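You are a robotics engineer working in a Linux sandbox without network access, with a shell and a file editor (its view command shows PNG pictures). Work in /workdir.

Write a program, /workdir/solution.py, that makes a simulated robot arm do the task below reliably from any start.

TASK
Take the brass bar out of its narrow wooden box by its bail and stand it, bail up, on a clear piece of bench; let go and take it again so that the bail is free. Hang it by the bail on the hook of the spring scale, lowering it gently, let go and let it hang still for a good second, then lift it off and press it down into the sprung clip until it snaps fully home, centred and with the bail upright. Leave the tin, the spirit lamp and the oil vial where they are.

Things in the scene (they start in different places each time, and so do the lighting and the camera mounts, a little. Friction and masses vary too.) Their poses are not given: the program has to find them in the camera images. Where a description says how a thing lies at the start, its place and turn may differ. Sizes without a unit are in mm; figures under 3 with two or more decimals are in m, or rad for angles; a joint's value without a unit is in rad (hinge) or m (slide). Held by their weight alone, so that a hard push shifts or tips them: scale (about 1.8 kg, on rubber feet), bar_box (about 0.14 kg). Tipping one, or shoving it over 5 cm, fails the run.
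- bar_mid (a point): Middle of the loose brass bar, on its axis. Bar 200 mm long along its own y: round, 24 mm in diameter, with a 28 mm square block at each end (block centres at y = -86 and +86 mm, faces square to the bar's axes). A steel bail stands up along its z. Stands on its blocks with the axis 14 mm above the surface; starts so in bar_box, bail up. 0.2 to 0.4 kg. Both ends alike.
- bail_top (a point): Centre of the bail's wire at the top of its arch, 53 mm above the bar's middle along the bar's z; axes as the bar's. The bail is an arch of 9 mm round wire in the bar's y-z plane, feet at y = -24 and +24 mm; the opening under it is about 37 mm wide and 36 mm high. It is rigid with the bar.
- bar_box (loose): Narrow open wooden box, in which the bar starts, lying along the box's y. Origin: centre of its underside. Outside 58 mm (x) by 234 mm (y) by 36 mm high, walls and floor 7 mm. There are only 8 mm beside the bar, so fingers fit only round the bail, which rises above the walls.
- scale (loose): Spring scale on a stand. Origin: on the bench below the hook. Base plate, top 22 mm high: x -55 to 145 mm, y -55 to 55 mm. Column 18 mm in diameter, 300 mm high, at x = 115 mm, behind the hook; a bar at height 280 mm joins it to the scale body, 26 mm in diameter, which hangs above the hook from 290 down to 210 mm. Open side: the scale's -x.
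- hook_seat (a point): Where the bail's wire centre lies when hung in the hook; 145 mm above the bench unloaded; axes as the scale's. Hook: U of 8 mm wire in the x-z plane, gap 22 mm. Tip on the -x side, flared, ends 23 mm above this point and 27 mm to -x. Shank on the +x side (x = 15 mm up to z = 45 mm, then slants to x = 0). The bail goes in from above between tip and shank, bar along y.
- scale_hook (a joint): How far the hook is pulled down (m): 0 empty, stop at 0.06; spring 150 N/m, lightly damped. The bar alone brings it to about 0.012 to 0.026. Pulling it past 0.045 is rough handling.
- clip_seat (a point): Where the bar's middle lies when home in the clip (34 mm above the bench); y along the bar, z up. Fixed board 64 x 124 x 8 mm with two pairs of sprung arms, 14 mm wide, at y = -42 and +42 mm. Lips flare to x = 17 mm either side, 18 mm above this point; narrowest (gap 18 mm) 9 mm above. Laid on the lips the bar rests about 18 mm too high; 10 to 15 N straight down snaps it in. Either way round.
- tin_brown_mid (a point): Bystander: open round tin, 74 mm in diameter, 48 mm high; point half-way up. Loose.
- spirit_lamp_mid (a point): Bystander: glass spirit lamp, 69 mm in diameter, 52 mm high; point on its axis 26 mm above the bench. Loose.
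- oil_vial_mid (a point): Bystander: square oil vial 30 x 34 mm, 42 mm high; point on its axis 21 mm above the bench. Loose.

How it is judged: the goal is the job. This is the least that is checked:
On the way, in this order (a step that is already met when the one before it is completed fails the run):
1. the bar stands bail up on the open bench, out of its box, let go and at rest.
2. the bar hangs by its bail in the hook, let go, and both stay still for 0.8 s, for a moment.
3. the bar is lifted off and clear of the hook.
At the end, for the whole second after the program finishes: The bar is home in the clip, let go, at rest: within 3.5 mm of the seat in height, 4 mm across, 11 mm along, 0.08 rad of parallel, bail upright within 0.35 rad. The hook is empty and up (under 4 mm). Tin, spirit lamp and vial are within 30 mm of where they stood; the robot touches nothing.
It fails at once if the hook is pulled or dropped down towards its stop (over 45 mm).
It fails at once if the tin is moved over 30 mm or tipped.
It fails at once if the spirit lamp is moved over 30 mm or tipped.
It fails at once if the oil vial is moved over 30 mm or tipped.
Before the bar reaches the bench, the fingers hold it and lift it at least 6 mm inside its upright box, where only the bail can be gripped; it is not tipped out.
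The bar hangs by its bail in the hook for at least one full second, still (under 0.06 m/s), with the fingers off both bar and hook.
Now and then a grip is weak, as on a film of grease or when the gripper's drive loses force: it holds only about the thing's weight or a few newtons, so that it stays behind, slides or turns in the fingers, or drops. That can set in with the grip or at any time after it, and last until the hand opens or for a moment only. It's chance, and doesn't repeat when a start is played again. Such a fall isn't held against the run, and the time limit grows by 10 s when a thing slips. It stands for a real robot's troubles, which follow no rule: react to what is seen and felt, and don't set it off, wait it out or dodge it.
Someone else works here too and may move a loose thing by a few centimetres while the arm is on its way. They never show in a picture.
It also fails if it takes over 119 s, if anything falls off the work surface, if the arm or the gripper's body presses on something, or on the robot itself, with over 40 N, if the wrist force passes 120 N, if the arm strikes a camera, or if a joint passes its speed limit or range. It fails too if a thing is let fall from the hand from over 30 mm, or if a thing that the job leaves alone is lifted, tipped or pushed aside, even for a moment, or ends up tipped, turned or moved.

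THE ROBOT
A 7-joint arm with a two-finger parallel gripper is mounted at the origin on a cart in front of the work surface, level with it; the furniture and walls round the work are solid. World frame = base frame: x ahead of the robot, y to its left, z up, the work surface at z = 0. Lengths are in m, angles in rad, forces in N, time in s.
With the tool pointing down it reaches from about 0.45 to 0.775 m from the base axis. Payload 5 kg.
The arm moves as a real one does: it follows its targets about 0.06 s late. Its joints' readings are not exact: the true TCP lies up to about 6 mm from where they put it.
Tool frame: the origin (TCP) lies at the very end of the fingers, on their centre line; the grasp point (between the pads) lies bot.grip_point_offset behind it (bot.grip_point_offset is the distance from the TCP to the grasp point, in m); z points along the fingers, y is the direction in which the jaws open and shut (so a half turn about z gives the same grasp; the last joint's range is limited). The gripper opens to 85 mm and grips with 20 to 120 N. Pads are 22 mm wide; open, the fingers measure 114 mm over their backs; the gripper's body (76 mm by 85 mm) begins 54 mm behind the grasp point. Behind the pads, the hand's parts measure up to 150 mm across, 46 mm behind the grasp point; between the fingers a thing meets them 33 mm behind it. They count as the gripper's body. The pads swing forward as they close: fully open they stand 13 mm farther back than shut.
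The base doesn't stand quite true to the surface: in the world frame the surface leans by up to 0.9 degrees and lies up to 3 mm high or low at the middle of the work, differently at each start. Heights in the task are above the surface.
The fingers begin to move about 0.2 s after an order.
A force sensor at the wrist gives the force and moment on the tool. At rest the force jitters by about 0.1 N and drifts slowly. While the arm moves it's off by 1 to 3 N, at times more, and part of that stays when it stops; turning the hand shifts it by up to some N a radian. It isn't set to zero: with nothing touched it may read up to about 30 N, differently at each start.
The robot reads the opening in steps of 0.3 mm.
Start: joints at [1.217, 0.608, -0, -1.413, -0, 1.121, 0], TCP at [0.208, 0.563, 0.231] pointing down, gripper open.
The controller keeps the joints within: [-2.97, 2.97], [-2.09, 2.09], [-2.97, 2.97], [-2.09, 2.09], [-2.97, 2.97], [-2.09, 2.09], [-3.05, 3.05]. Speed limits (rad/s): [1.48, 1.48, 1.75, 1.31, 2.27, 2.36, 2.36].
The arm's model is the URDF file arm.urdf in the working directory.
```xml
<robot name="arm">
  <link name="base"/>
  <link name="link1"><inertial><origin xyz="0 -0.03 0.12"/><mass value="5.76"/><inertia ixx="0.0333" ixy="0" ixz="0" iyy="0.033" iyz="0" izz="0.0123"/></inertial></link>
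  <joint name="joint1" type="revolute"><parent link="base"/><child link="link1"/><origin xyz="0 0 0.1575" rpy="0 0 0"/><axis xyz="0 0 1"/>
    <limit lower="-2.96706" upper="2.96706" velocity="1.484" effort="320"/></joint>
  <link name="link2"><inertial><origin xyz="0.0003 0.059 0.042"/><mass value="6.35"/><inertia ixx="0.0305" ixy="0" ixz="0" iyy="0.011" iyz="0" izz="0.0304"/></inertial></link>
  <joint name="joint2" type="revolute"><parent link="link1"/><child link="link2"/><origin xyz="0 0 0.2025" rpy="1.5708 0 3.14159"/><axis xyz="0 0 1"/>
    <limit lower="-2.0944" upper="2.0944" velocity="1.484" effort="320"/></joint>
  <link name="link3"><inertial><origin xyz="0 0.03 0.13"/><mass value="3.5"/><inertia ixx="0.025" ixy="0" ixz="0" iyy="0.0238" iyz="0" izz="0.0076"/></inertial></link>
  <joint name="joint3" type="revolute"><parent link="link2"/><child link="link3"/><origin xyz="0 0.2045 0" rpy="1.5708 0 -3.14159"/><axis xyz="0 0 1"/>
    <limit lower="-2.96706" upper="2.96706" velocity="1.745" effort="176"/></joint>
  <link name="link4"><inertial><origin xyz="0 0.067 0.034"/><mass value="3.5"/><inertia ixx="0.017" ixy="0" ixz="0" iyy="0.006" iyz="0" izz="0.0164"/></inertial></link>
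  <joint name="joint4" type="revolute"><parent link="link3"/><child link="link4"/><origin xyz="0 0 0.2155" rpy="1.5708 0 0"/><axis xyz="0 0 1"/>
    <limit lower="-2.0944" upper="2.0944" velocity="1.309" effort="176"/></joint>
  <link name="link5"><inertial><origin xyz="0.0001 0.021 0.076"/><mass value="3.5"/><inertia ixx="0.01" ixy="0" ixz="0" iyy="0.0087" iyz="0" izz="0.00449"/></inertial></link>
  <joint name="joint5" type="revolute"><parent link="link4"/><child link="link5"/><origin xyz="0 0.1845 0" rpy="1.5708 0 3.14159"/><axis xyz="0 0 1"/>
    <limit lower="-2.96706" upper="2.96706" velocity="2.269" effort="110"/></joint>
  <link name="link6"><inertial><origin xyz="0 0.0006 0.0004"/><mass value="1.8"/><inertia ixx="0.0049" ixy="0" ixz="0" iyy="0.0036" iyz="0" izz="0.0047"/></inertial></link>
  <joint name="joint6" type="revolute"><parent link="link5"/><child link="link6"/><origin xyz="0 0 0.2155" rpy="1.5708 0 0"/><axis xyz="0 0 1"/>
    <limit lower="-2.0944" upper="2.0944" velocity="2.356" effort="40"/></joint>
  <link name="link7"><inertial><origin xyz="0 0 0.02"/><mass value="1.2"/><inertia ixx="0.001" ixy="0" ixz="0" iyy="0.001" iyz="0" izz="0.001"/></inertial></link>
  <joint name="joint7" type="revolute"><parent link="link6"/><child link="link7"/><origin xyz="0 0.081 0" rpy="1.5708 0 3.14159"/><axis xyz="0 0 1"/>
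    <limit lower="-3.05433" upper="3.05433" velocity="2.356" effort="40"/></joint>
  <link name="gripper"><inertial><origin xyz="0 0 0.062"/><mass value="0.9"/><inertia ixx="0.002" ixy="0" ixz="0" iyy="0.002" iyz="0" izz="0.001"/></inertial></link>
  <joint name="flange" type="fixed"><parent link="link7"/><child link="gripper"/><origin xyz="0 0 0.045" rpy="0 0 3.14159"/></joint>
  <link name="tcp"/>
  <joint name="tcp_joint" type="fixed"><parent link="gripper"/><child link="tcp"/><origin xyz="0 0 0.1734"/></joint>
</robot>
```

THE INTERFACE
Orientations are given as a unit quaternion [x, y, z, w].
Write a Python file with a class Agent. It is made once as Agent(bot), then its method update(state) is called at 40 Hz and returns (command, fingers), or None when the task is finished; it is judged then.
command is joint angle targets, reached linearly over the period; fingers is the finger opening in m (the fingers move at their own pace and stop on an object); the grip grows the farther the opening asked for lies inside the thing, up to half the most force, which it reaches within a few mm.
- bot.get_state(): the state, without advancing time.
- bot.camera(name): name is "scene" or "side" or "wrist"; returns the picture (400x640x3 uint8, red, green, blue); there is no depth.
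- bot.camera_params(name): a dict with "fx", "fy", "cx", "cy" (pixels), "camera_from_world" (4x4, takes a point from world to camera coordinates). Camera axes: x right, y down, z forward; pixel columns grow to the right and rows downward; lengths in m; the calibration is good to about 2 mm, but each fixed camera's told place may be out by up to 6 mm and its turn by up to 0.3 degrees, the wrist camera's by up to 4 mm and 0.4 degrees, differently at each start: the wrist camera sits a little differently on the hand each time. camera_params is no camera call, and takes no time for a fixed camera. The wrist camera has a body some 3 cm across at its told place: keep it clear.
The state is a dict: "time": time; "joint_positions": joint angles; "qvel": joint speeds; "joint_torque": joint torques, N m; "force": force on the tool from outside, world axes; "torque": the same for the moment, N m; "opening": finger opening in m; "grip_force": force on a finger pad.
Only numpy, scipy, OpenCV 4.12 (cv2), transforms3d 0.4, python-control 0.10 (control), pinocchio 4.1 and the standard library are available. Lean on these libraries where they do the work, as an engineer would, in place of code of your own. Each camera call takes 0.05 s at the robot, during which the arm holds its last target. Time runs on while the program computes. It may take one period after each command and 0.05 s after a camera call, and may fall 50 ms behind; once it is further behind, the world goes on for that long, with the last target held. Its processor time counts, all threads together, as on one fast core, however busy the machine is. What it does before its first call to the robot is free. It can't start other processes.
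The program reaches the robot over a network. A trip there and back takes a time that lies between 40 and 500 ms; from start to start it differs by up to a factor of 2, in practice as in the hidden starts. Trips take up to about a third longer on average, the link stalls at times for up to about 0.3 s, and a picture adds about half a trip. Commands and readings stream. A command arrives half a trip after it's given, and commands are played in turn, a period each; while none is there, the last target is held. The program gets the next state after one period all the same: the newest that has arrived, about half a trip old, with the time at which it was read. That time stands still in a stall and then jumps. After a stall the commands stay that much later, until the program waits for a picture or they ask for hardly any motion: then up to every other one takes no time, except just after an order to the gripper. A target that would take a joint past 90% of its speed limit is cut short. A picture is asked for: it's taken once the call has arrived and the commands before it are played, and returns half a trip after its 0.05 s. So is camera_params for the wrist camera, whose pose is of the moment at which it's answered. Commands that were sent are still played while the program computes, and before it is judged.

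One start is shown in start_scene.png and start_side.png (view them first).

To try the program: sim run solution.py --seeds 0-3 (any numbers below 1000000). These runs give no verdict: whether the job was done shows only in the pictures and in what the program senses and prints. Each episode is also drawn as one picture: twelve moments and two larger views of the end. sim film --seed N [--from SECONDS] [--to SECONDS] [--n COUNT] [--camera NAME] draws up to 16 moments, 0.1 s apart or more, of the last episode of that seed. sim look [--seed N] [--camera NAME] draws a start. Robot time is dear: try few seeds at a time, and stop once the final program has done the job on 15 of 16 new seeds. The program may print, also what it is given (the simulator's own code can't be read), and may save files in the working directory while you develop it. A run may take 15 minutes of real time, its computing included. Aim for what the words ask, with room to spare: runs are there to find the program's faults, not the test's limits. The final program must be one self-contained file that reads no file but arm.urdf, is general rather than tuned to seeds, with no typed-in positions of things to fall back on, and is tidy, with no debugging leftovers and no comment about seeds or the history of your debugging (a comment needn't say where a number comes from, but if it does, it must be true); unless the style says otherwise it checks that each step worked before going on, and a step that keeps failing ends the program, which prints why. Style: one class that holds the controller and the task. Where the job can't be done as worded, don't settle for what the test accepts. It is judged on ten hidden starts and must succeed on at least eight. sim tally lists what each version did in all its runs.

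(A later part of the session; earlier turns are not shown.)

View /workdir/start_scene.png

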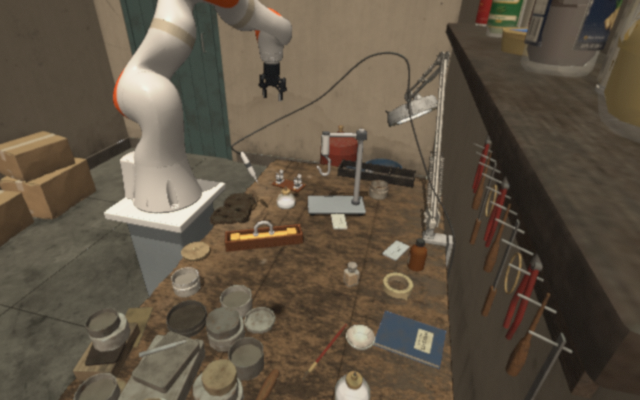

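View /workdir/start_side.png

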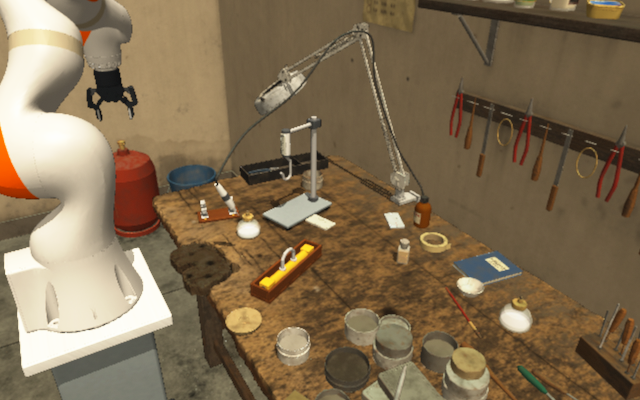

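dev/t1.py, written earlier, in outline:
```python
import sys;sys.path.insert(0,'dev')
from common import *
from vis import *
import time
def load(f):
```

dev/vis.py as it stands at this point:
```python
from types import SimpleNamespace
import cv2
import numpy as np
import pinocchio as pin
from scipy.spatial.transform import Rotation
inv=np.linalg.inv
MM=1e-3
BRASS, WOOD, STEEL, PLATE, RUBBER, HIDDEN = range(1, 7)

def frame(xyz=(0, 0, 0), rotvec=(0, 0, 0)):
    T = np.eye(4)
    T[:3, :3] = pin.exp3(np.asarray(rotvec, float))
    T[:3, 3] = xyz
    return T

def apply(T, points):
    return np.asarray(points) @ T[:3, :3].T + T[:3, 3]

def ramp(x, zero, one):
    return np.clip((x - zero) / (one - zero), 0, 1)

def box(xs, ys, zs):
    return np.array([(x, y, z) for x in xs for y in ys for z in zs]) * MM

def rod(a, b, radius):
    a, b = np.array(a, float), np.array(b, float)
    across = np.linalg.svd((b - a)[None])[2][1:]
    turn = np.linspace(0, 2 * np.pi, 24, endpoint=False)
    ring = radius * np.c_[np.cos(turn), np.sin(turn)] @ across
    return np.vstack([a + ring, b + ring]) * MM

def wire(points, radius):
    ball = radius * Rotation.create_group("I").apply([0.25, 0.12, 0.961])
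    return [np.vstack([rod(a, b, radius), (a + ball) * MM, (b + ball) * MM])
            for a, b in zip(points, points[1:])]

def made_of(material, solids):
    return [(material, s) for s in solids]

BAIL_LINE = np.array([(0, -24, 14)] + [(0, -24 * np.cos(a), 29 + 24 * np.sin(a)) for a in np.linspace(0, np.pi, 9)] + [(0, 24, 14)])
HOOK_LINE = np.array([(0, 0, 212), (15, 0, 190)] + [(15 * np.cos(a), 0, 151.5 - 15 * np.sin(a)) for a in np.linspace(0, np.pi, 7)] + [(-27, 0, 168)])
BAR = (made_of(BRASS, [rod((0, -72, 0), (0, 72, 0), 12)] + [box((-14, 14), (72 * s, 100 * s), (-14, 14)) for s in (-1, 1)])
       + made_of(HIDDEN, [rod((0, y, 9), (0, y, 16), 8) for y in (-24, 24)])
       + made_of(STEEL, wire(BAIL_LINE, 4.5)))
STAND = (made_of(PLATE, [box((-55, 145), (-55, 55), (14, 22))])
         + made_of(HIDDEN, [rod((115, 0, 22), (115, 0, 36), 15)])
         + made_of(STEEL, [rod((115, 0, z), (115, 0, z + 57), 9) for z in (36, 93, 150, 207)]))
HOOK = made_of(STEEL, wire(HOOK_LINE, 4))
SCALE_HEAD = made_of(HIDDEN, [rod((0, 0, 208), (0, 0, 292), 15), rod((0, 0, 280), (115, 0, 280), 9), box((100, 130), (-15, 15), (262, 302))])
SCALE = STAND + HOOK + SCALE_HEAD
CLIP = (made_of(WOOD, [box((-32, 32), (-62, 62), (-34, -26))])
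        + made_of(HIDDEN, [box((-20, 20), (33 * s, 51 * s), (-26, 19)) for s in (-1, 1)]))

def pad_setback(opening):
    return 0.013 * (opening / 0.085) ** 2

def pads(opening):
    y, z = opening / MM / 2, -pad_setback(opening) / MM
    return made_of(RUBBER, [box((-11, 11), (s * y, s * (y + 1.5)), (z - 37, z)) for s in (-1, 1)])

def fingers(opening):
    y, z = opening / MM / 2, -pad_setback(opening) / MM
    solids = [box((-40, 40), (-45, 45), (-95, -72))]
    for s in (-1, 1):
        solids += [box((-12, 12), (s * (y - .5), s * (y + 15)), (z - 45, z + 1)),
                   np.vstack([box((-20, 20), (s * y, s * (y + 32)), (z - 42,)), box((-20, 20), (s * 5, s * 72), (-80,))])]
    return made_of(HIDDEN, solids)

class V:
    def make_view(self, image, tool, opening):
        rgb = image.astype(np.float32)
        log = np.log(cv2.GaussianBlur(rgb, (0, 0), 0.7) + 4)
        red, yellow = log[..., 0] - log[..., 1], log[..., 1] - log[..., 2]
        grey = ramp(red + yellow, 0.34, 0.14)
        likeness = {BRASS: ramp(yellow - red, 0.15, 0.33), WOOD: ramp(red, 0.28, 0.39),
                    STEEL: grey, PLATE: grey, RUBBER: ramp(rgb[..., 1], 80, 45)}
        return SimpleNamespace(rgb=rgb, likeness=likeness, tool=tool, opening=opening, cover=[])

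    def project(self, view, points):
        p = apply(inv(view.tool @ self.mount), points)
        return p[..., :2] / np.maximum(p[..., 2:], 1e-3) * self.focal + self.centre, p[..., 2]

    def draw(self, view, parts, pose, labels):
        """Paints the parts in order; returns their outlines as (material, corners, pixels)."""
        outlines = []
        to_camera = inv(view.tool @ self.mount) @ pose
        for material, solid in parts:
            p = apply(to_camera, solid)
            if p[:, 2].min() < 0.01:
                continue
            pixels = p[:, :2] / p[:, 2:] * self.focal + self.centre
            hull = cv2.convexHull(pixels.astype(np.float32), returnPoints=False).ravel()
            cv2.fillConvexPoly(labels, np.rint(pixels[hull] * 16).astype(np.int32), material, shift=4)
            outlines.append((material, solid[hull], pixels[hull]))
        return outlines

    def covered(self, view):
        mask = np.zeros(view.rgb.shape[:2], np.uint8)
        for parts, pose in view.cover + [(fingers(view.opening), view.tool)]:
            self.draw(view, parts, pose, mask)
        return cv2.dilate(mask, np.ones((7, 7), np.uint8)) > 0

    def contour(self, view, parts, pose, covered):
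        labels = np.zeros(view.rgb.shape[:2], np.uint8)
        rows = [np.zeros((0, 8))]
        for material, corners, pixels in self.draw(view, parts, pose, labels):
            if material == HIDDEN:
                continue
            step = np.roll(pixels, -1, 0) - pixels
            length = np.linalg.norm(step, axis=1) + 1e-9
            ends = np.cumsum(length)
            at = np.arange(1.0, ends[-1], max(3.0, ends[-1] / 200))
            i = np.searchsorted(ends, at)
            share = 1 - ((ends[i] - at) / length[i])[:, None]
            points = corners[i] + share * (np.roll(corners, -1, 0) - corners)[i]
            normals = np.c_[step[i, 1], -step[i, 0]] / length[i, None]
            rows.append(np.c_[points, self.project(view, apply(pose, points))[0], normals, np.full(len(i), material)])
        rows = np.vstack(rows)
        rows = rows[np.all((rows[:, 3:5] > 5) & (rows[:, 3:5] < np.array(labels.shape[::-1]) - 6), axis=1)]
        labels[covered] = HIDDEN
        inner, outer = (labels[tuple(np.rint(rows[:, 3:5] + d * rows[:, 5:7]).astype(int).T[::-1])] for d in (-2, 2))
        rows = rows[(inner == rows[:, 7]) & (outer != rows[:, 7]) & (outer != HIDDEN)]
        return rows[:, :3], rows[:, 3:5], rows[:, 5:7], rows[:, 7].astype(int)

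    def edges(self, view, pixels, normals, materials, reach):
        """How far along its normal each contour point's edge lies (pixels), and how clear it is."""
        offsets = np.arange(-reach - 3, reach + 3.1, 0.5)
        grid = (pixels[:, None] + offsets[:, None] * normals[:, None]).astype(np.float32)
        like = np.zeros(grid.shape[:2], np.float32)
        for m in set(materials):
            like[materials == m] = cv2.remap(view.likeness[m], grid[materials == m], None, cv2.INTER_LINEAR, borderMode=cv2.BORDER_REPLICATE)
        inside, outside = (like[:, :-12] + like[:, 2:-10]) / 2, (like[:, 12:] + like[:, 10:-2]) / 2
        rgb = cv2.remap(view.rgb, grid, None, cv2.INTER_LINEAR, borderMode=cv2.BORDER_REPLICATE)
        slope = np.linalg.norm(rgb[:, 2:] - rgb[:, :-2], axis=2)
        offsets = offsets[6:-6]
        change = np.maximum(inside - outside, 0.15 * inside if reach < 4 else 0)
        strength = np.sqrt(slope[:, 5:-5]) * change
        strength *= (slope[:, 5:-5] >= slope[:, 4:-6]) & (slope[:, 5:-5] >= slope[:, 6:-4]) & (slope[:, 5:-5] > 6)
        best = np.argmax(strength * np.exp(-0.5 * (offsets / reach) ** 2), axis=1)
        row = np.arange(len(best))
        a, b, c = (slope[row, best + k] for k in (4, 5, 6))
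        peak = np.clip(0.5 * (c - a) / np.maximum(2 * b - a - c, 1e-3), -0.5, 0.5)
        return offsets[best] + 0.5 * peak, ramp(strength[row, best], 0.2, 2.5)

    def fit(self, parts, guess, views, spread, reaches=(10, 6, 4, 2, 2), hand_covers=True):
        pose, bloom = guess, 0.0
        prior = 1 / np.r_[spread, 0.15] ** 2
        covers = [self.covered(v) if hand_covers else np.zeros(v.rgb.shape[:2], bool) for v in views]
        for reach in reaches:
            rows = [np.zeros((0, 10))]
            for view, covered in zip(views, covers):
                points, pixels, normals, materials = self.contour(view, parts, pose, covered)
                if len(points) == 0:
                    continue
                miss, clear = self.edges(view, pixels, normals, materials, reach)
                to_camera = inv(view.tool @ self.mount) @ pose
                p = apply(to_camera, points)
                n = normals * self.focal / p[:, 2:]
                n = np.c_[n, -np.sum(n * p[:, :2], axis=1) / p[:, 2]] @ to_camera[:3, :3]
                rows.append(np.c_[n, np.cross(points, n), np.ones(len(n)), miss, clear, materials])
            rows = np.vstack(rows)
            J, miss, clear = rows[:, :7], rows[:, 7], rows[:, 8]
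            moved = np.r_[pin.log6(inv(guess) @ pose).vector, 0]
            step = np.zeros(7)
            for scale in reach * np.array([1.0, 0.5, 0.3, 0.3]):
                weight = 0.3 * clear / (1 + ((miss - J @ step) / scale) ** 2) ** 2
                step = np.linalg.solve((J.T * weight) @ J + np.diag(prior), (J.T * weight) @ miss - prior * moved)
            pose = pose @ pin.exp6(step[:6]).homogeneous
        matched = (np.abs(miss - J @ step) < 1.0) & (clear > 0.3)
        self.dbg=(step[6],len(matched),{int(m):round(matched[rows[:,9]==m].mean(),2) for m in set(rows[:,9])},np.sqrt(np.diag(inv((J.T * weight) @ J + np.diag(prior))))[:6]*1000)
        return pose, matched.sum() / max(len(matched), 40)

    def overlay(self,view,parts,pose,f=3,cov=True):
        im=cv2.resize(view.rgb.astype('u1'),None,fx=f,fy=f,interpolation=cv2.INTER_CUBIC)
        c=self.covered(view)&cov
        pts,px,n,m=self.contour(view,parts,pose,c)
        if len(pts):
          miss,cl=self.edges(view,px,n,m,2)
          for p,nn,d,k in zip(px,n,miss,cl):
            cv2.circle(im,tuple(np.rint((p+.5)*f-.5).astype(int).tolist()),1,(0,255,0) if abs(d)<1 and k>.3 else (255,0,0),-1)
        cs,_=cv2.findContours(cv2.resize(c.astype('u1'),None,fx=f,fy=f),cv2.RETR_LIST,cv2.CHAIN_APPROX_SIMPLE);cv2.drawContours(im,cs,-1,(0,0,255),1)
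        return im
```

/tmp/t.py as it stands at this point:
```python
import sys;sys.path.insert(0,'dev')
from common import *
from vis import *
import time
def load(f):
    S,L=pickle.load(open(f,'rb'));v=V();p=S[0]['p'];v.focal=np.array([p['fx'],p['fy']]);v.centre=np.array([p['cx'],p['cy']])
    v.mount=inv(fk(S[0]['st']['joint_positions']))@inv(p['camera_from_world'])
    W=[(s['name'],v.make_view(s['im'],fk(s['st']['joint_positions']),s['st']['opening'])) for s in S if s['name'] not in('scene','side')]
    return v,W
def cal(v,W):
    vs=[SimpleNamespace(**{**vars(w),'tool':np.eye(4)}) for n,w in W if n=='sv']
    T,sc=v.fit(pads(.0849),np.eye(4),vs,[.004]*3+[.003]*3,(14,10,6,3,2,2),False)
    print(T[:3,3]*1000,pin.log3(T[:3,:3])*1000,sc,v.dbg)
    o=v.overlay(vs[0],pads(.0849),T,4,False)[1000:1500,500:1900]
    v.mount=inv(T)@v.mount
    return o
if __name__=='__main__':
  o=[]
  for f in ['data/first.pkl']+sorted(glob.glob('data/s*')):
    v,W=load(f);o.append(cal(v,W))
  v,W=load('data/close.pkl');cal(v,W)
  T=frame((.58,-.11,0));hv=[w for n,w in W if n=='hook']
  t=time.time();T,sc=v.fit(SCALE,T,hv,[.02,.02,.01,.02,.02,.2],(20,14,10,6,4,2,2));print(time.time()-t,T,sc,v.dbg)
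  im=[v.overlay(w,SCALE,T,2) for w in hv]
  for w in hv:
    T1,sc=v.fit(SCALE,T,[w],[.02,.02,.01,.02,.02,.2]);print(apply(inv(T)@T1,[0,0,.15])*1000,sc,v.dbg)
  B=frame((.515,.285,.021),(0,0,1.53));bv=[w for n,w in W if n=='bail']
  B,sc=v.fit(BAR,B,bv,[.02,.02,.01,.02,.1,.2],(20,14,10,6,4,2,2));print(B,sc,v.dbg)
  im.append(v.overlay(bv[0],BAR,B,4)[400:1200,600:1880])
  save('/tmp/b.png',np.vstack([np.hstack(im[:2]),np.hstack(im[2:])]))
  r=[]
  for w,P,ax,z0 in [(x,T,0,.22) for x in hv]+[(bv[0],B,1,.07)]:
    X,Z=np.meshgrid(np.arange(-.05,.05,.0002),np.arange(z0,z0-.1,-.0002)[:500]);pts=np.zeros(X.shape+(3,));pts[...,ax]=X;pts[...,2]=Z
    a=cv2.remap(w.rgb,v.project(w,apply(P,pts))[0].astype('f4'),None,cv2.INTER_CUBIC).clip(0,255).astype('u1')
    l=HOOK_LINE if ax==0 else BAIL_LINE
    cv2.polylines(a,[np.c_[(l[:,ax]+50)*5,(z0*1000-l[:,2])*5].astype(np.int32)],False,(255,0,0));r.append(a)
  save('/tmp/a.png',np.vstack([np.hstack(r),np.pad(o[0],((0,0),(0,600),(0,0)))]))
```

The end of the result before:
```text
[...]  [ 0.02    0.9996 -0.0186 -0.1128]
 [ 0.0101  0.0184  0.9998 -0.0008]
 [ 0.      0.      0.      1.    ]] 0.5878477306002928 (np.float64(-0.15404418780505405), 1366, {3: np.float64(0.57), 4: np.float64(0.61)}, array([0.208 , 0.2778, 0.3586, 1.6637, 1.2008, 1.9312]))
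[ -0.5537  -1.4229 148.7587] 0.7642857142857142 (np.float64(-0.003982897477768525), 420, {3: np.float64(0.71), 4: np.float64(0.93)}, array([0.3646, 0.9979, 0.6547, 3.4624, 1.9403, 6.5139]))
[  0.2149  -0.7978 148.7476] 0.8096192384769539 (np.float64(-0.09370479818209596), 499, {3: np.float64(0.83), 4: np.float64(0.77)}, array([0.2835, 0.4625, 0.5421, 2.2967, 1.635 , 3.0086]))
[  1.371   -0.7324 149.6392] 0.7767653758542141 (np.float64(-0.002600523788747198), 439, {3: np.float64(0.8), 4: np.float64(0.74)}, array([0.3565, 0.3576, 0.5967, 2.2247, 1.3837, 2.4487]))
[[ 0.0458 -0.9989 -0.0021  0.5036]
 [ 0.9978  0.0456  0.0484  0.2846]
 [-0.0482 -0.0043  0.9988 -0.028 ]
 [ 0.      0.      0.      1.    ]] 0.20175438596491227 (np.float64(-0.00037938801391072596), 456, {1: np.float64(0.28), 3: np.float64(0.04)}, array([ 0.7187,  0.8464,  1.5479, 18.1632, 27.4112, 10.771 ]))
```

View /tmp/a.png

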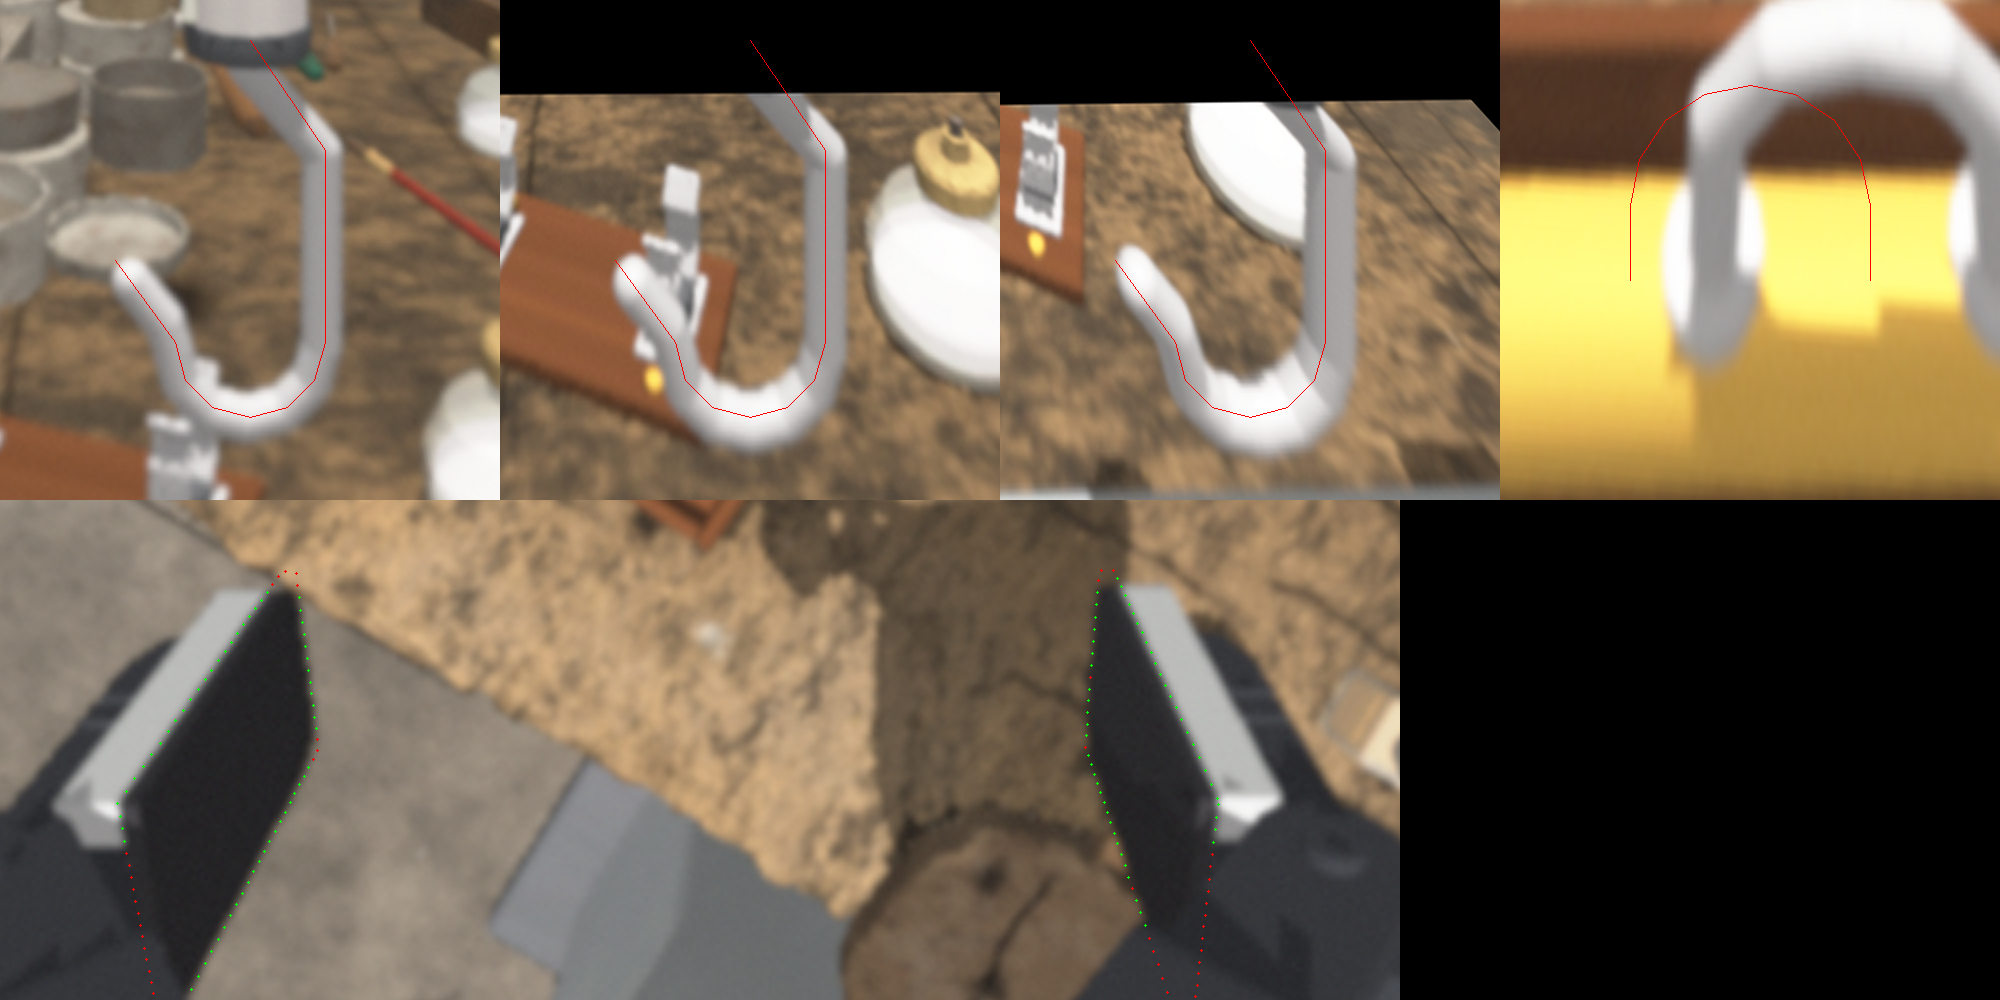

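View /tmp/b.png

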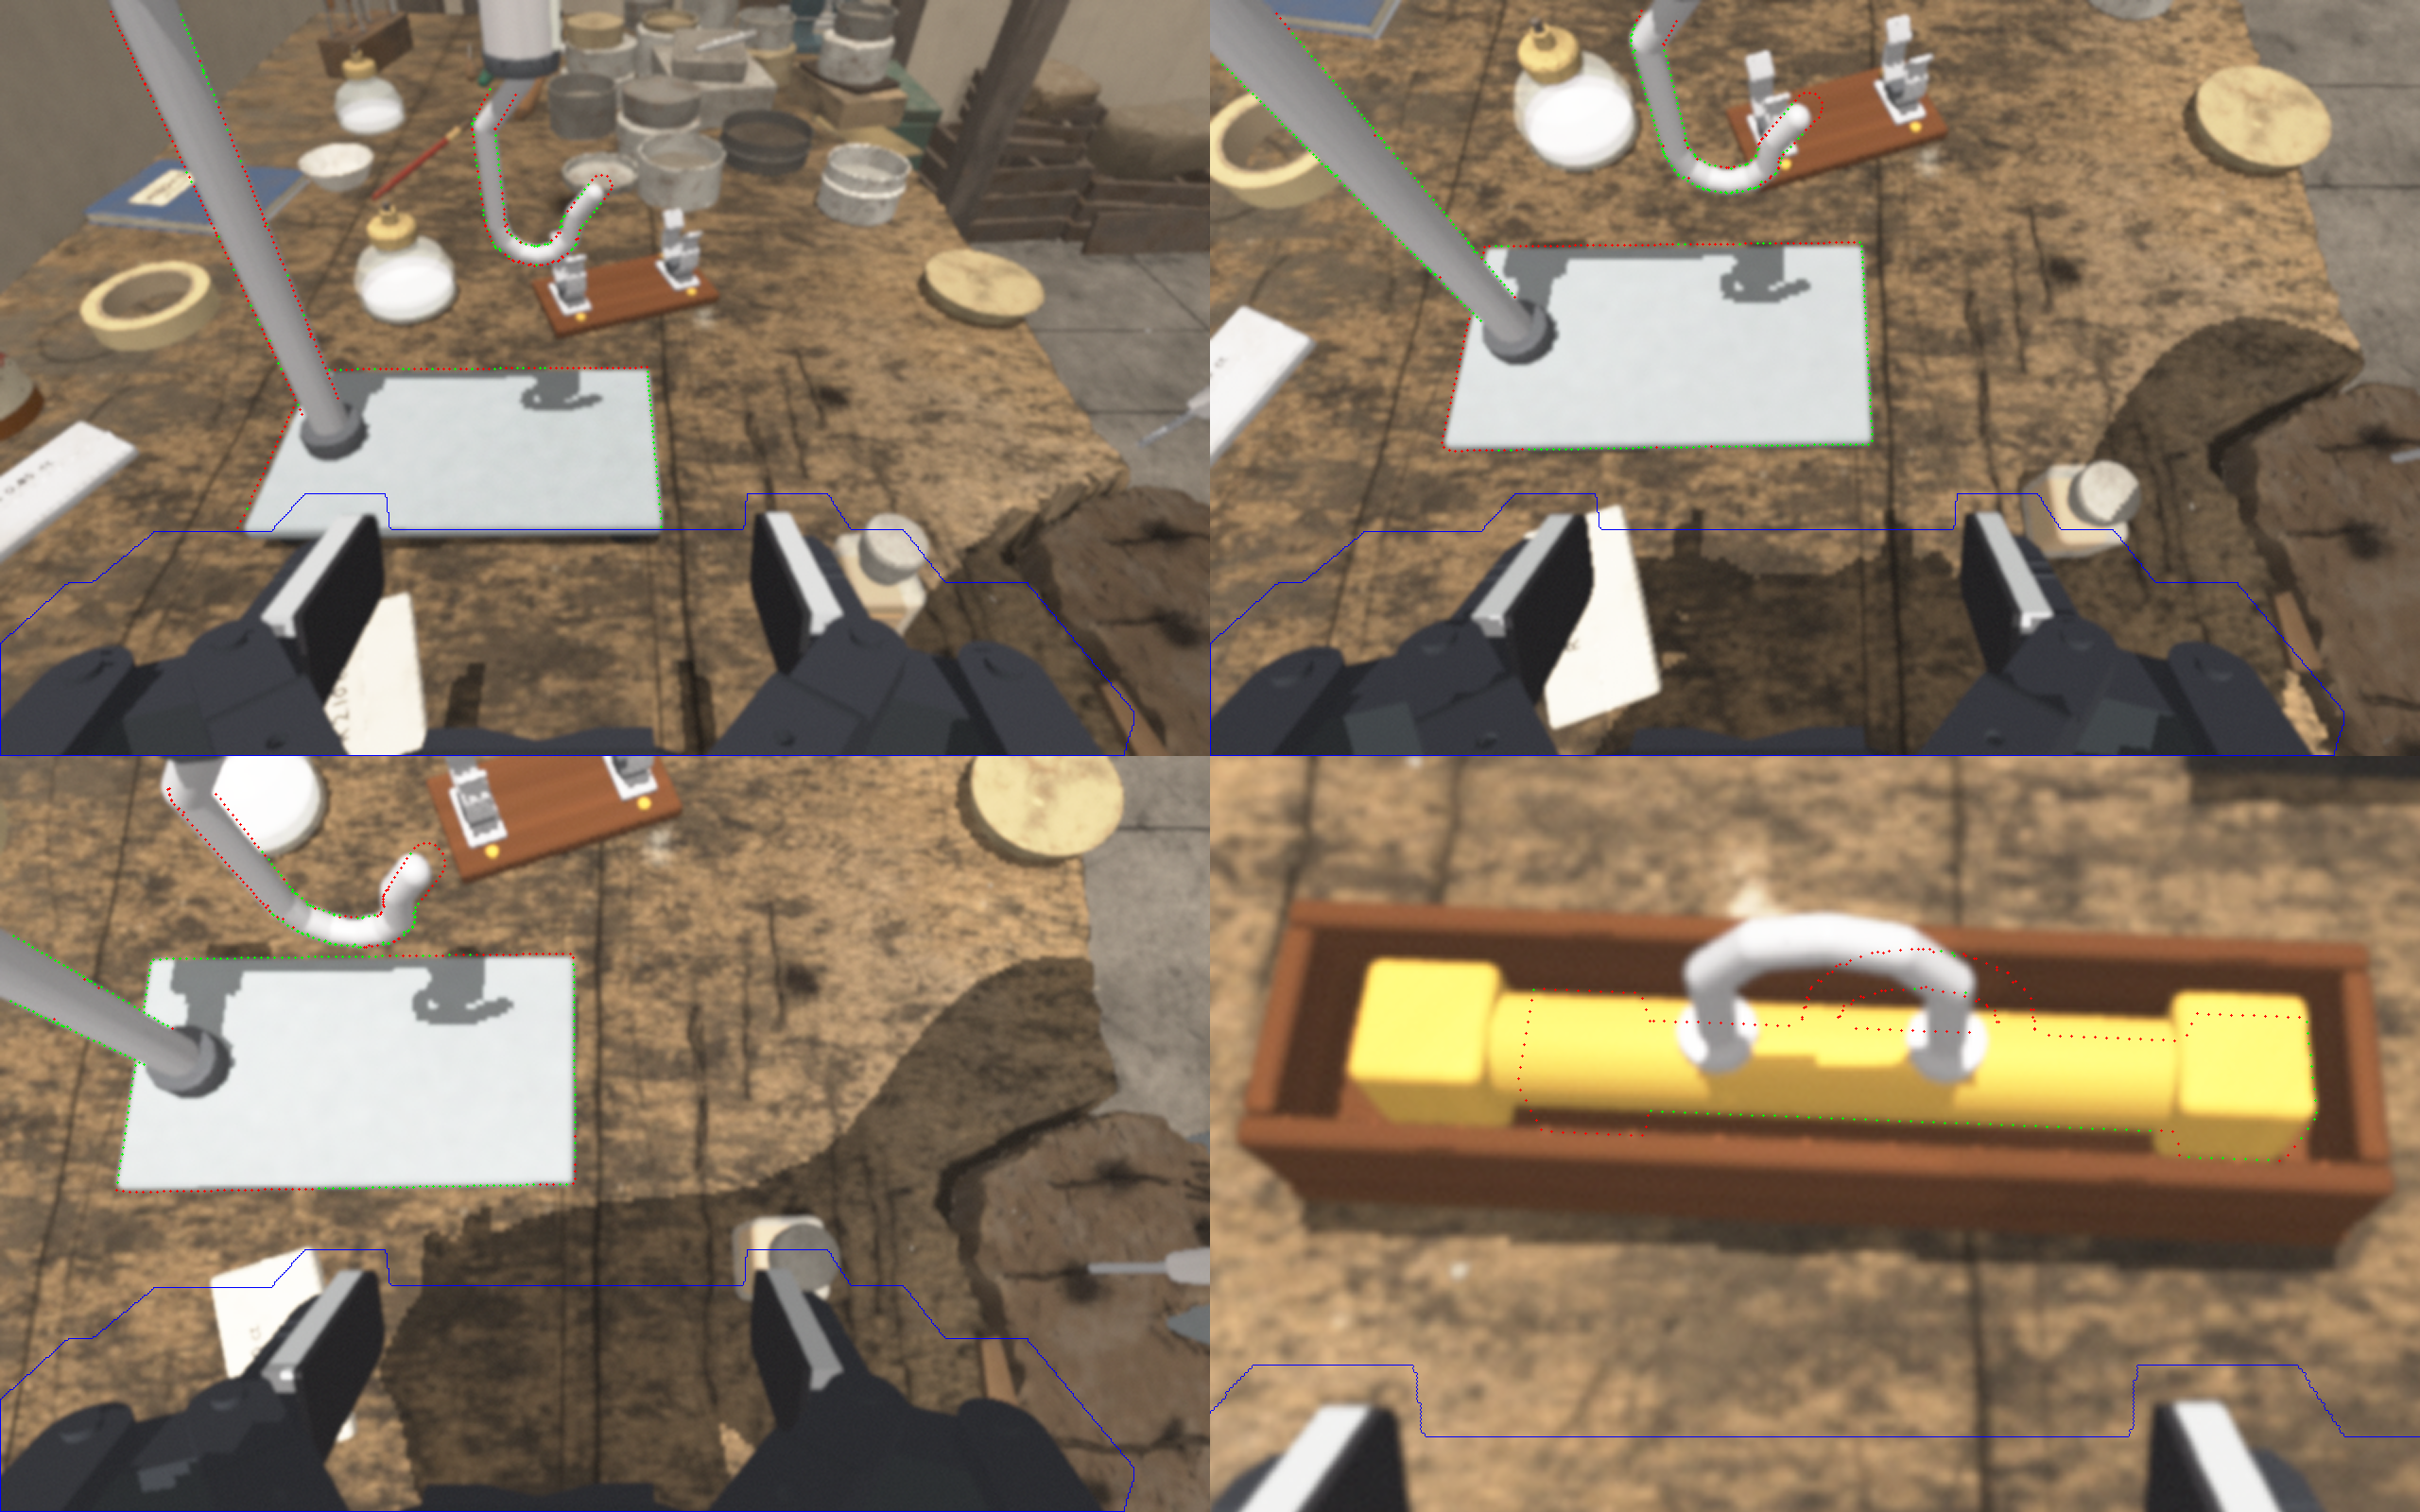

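```bash
cd /workdir; python - <<'E'
s=open('dev/vis.py').read()
s=s.replace("[(0, 0, 212), (15, 0, 190)]","[(0, 0, 205), (15, 0, 190)]").replace("+ [(-27, 0, 168)]","+ [(-15, 0, 155), (-23, 0, 164)]")
s=s.replace("box((-40, 40), (-45, 45), (-95, -72))","box((-15, 15), (-45, 45), (-95, -72))").replace("box((-20, 20), (s * y, s * (y + 32)), (z - 42,)), box((-20, 20), (s * 5, s * 72), (-80,))","box((-14, 14), (s * y, s * (y + 28)), (z - 42,)), box((-18, 18), (s * 12, s * 64), (-80,))")
open('dev/vis.py','w').write(s)
E
cat > /tmp/t.py <<'E'
import sys;sys.path.insert(0,'dev')
from t1 import *
v,W=load('data/close.pkl');cal(v,W)
B=frame((.50,.285,.021),(0,0,1.53));bv=[w for n,w in W if n=='bail']
B,sc=v.fit(BAR,B,bv,[.02,.02,.004,.02,.02,.2],(30,20,14,10,6,4,2,2));print(B,sc,v.dbg)
B,sc=v.fit(BAR,B,bv,[.02,.02,.004,.02,.02,.2],(30,20,14,10,6,4,2,2));print(B,sc,v.dbg)
im=np.hstack([v.overlay(w,BAR,B,4)[450:1000,700:1700] for w in bv])
def rect(w,P,f,lines):
    X,Z=np.meshgrid(np.arange(500)/5-50,50-np.arange(500)/5);pts=f(X,Z)*1e-3
    a=cv2.remap(w.rgb,v.project(w,apply(P,pts))[0].astype('f4'),None,cv2.INTER_CUBIC).clip(0,255).astype('u1')
    for l in lines: cv2.polylines(a,[np.c_[(l[:,0]+50)*5,(50-l[:,1])*5].astype(np.int32)],False,(255,0,0))
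    return a
r=[rect(bv[0],B,lambda X,Z:np.stack([0*X,X,Z+30],-1),[BAIL_LINE[:,1:]-(0,30)])]
w=W[0][1];w=SimpleNamespace(**{**vars(w),'tool':np.eye(4)})
for s in(-1,1): r.append(rect(w,np.eye(4),lambda X,Z:np.stack([X/2,0*X+s*42.45,Z/2-28],-1),[np.array([(-22,-40),(-22,30),(22,30),(22,-40)])]))
T=frame((.58,-.11,0));hv=[w for n,w in W if n=='hook']
T,sc=v.fit(SCALE,T,hv,[.02,.02,.01,.02,.02,.2],(20,14,10,6,4,2,2))
T,sc=v.fit(SCALE,T,hv[1:2],[.02,.02,.01,.02,.02,.2]);print(sc,v.dbg)
r.append(rect(hv[1],T,lambda X,Z:np.stack([X,0*X,Z+170],-1),[HOOK_LINE[:,::2]-(0,170)]))
save('/tmp/a.png',np.vstack([np.hstack(r),im]))
E
python /tmp/t.py
```

View /tmp/a.png

```text
[-1.4007  1.6281 -3.0051] [ 0.8111  0.0473 -0.0644] 0.6686746987951807 (np.float64(-0.046834174006611634), 166, {5: np.float64(0.67)}, array([0.2243, 0.1192, 0.3955, 2.6946, 2.9643, 2.7773]))
[[ 0.0467 -0.9989  0.004   0.4834]
 [ 0.9989  0.0466 -0.0092  0.2648]
 [ 0.009   0.0044  0.9999  0.0233]
 [ 0.      0.      0.      1.    ]] 0.8158379373848987 (np.float64(0.16681323581404597), 543, {1: np.float64(0.82), 3: np.float64(0.8)}, array([0.1264, 0.2499, 0.3885, 6.3684, 4.1318, 1.909 ]))
[[ 0.0465 -0.9989  0.0054  0.4834]
 [ 0.9989  0.0465 -0.0101  0.2648]
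 [ 0.0099  0.0058  0.9999  0.0234]
 [ 0.      0.      0.      1.    ]] 0.789279112754159 (np.float64(0.15557414913849543), 541, {1: np.float64(0.79), 3: np.float64(0.79)}, array([0.1264, 0.253 , 0.3903, 6.4395, 4.1021, 1.909 ]))
0.8024193548387096 (np.float64(-0.096633536201056), 496, {3: np.float64(0.83), 4: np.float64(0.75)}, array([0.2758, 0.4385, 0.4961, 2.3067, 1.6028, 2.9173]))
```

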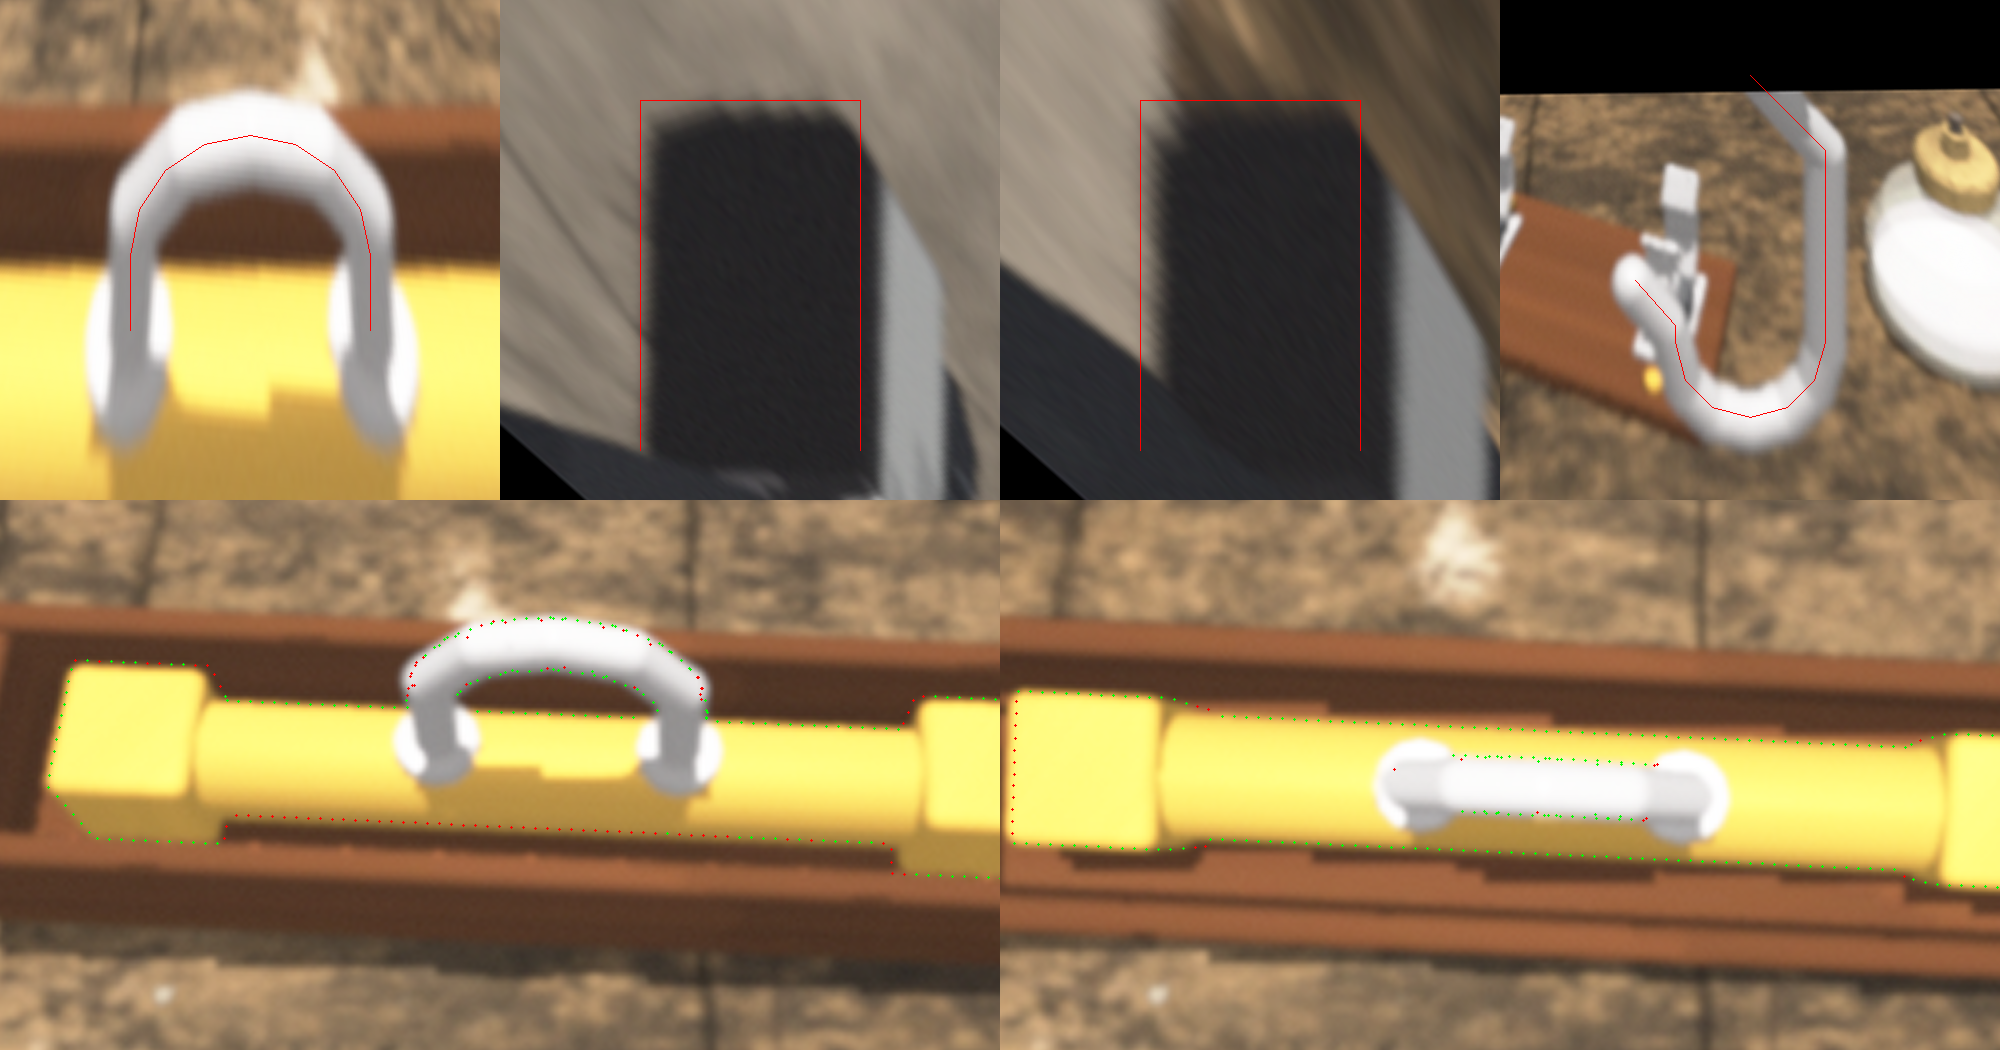

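```bash
cd /workdir; cat > dev/ba.py <<'E'
import sys;sys.path.insert(0,'dev')
from t1 import *
from scipy.optimize import least_squares
def ba(S,mount0,focal,centre,free):
    sift=cv2.SIFT_create(3000,contrastThreshold=.02,enable_precise_upscale=True);F=[]
    for s in S:
        l=np.log(cv2.GaussianBlur(s['im'].astype('f4'),(0,0),2)+4);a=l[...,0]-l[...,1];b=l[...,1]-l[...,2]
        m=cv2.erode(((abs(a-.21)<.08)&(abs(b-.28)<.1)).astype('u1'),np.ones((9,9)))
        k,d=sift.detectAndCompute(cv2.cvtColor(s['im'],cv2.COLOR_RGB2GRAY),m);F.append((np.array([x.pt for x in k]),d))
    Q=[s['st']['joint_positions'] for s in S]
    def cams(x): return [fk(q+x[6:13])@mount0@frame(x[:3],x[3:6]) for q in Q]
    def back(x,C,uv):
        u=(uv-centre-x[17:19]*100)/(focal*(1+x[16]));u=u*(1+x[19]*(u**2).sum(1,keepdims=True));d=np.c_[u,np.ones(len(u))]@C[:3,:3].T
        n=np.array([-x[14],-x[15],1]);t=(x[13]-n@(C[:3,3]-(.55,0,0)))/(d@n);return C[:3,3]+d*t[:,None],t
    P=[];x=np.zeros(20);C=cams(x)
    for i in range(len(S)):
        for j in range(i):
            if len(F[i][0])<10 or len(F[j][0])<10: continue
            m=[a for a,b in cv2.BFMatcher().knnMatch(F[i][1],F[j][1],2) if a.distance<.75*b.distance]
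            if len(m)<15:continue
            a=F[i][0][[k.queryIdx for k in m]];b=F[j][0][[k.trainIdx for k in m]]
            H,ok=cv2.findHomography(a,b,cv2.RANSAC,1.)
            if H is None: continue
            ok=(ok.ravel()>0)&(np.linalg.norm(back(x,C[i],a)[0]-back(x,C[j],b)[0],axis=1)<.02)&(back(x,C[i],a)[0][:,0]>.38)
            if ok.sum()>12:P.append((i,j,a[ok][:100],b[ok][:100]))
    sig=np.array([.003]*3+[.005]*3+[.004]*7+[.01,.02,.02]+[.02,.03,.03,.05])*free+1e-7
    def res(x):
        C=cams(x);r=[]
        for i,j,a,b in P:
            A,ta=back(x,C[i],a);B,tb=back(x,C[j],b);r.append(((A-B)[:,:2]/np.hypot(ta,tb)[:,None]*340).ravel())
        return np.r_[np.concatenate(r),x/sig*.5]
    r=least_squares(res,x,x_scale=sig,loss='soft_l1',f_scale=.5);x=r.x
    sd=np.sqrt(np.diag(inv(r.jac.T@r.jac)))*.5
    print(len(P),'rms',np.median(abs(res(x*0))),np.median(abs(r.fun)));print('x ',x*1000);print('sd',sd*1000)
    return mount0@frame(x[:3],x[3:6]),x
if __name__=='__main__':
  S=[s for f in('data/first.pkl','data/close.pkl') for s in pickle.load(open(f,'rb'))[0] if s['name'] not in('scene','side','start')]
  v,W=load('data/close.pkl');m0=v.mount.copy()
  for free in (np.ones(20),np.r_[np.ones(16),np.zeros(4)]):
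    m,x=ba(S,m0,v.focal,v.centre,free)
    print('pad shift expected',(m0@inv(m))[:3,3]*1000,pin.log3((m0@inv(m))[:3,:3])*1000)
  pickle.dump((m,x),open('data/ba0.pk','wb'))
E
python dev/ba.py
```

```text
107 rms 1.9543692243070483 0.10137903769143952
x  [-2.2123 -2.0334  2.4486  0.7387  5.9766 -0.7669  0.054  -5.8943  0.7575 -4.6179 -7.0402  5.5192 -1.6262  5.3961  3.7053  9.7215 -2.9592  1.0304 -0.8705
  1.3947]
sd [0.2867 0.0551 0.1084 0.1303 1.0689 3.2399 3.9325 0.4391 0.1273 0.2213 0.0522 0.0767 3.4107 0.1648 0.3256 0.1295 0.2853 0.4404 0.5885 0.1588]
pad shift expected [-1.244   1.2346 -3.0756] [ 5.4368 -0.7377  2.5982]
107 rms 1.9543692243070483 0.1045145689713751
x  [-2.2691 -1.9506  1.2963  0.301   5.7939 -0.8308  0.0289 -1.5425  0.6727 -3.2255 -7.0157  5.4028 -1.671   3.8564  0.6169  9.5433 -0.      0.     -0.
  0.    ]
sd [0.2853 0.0476 0.0349 0.0784 1.0741 3.2538 3.9289 0.1735 0.0926 0.168  0.0392 0.076  3.4256 0.0724 0.1708 0.1225 0.0001 0.0001 0.0001 0.0001]
pad shift expected [-1.4649  1.3114 -1.9169] [ 5.2432 -0.3     2.6018]
```

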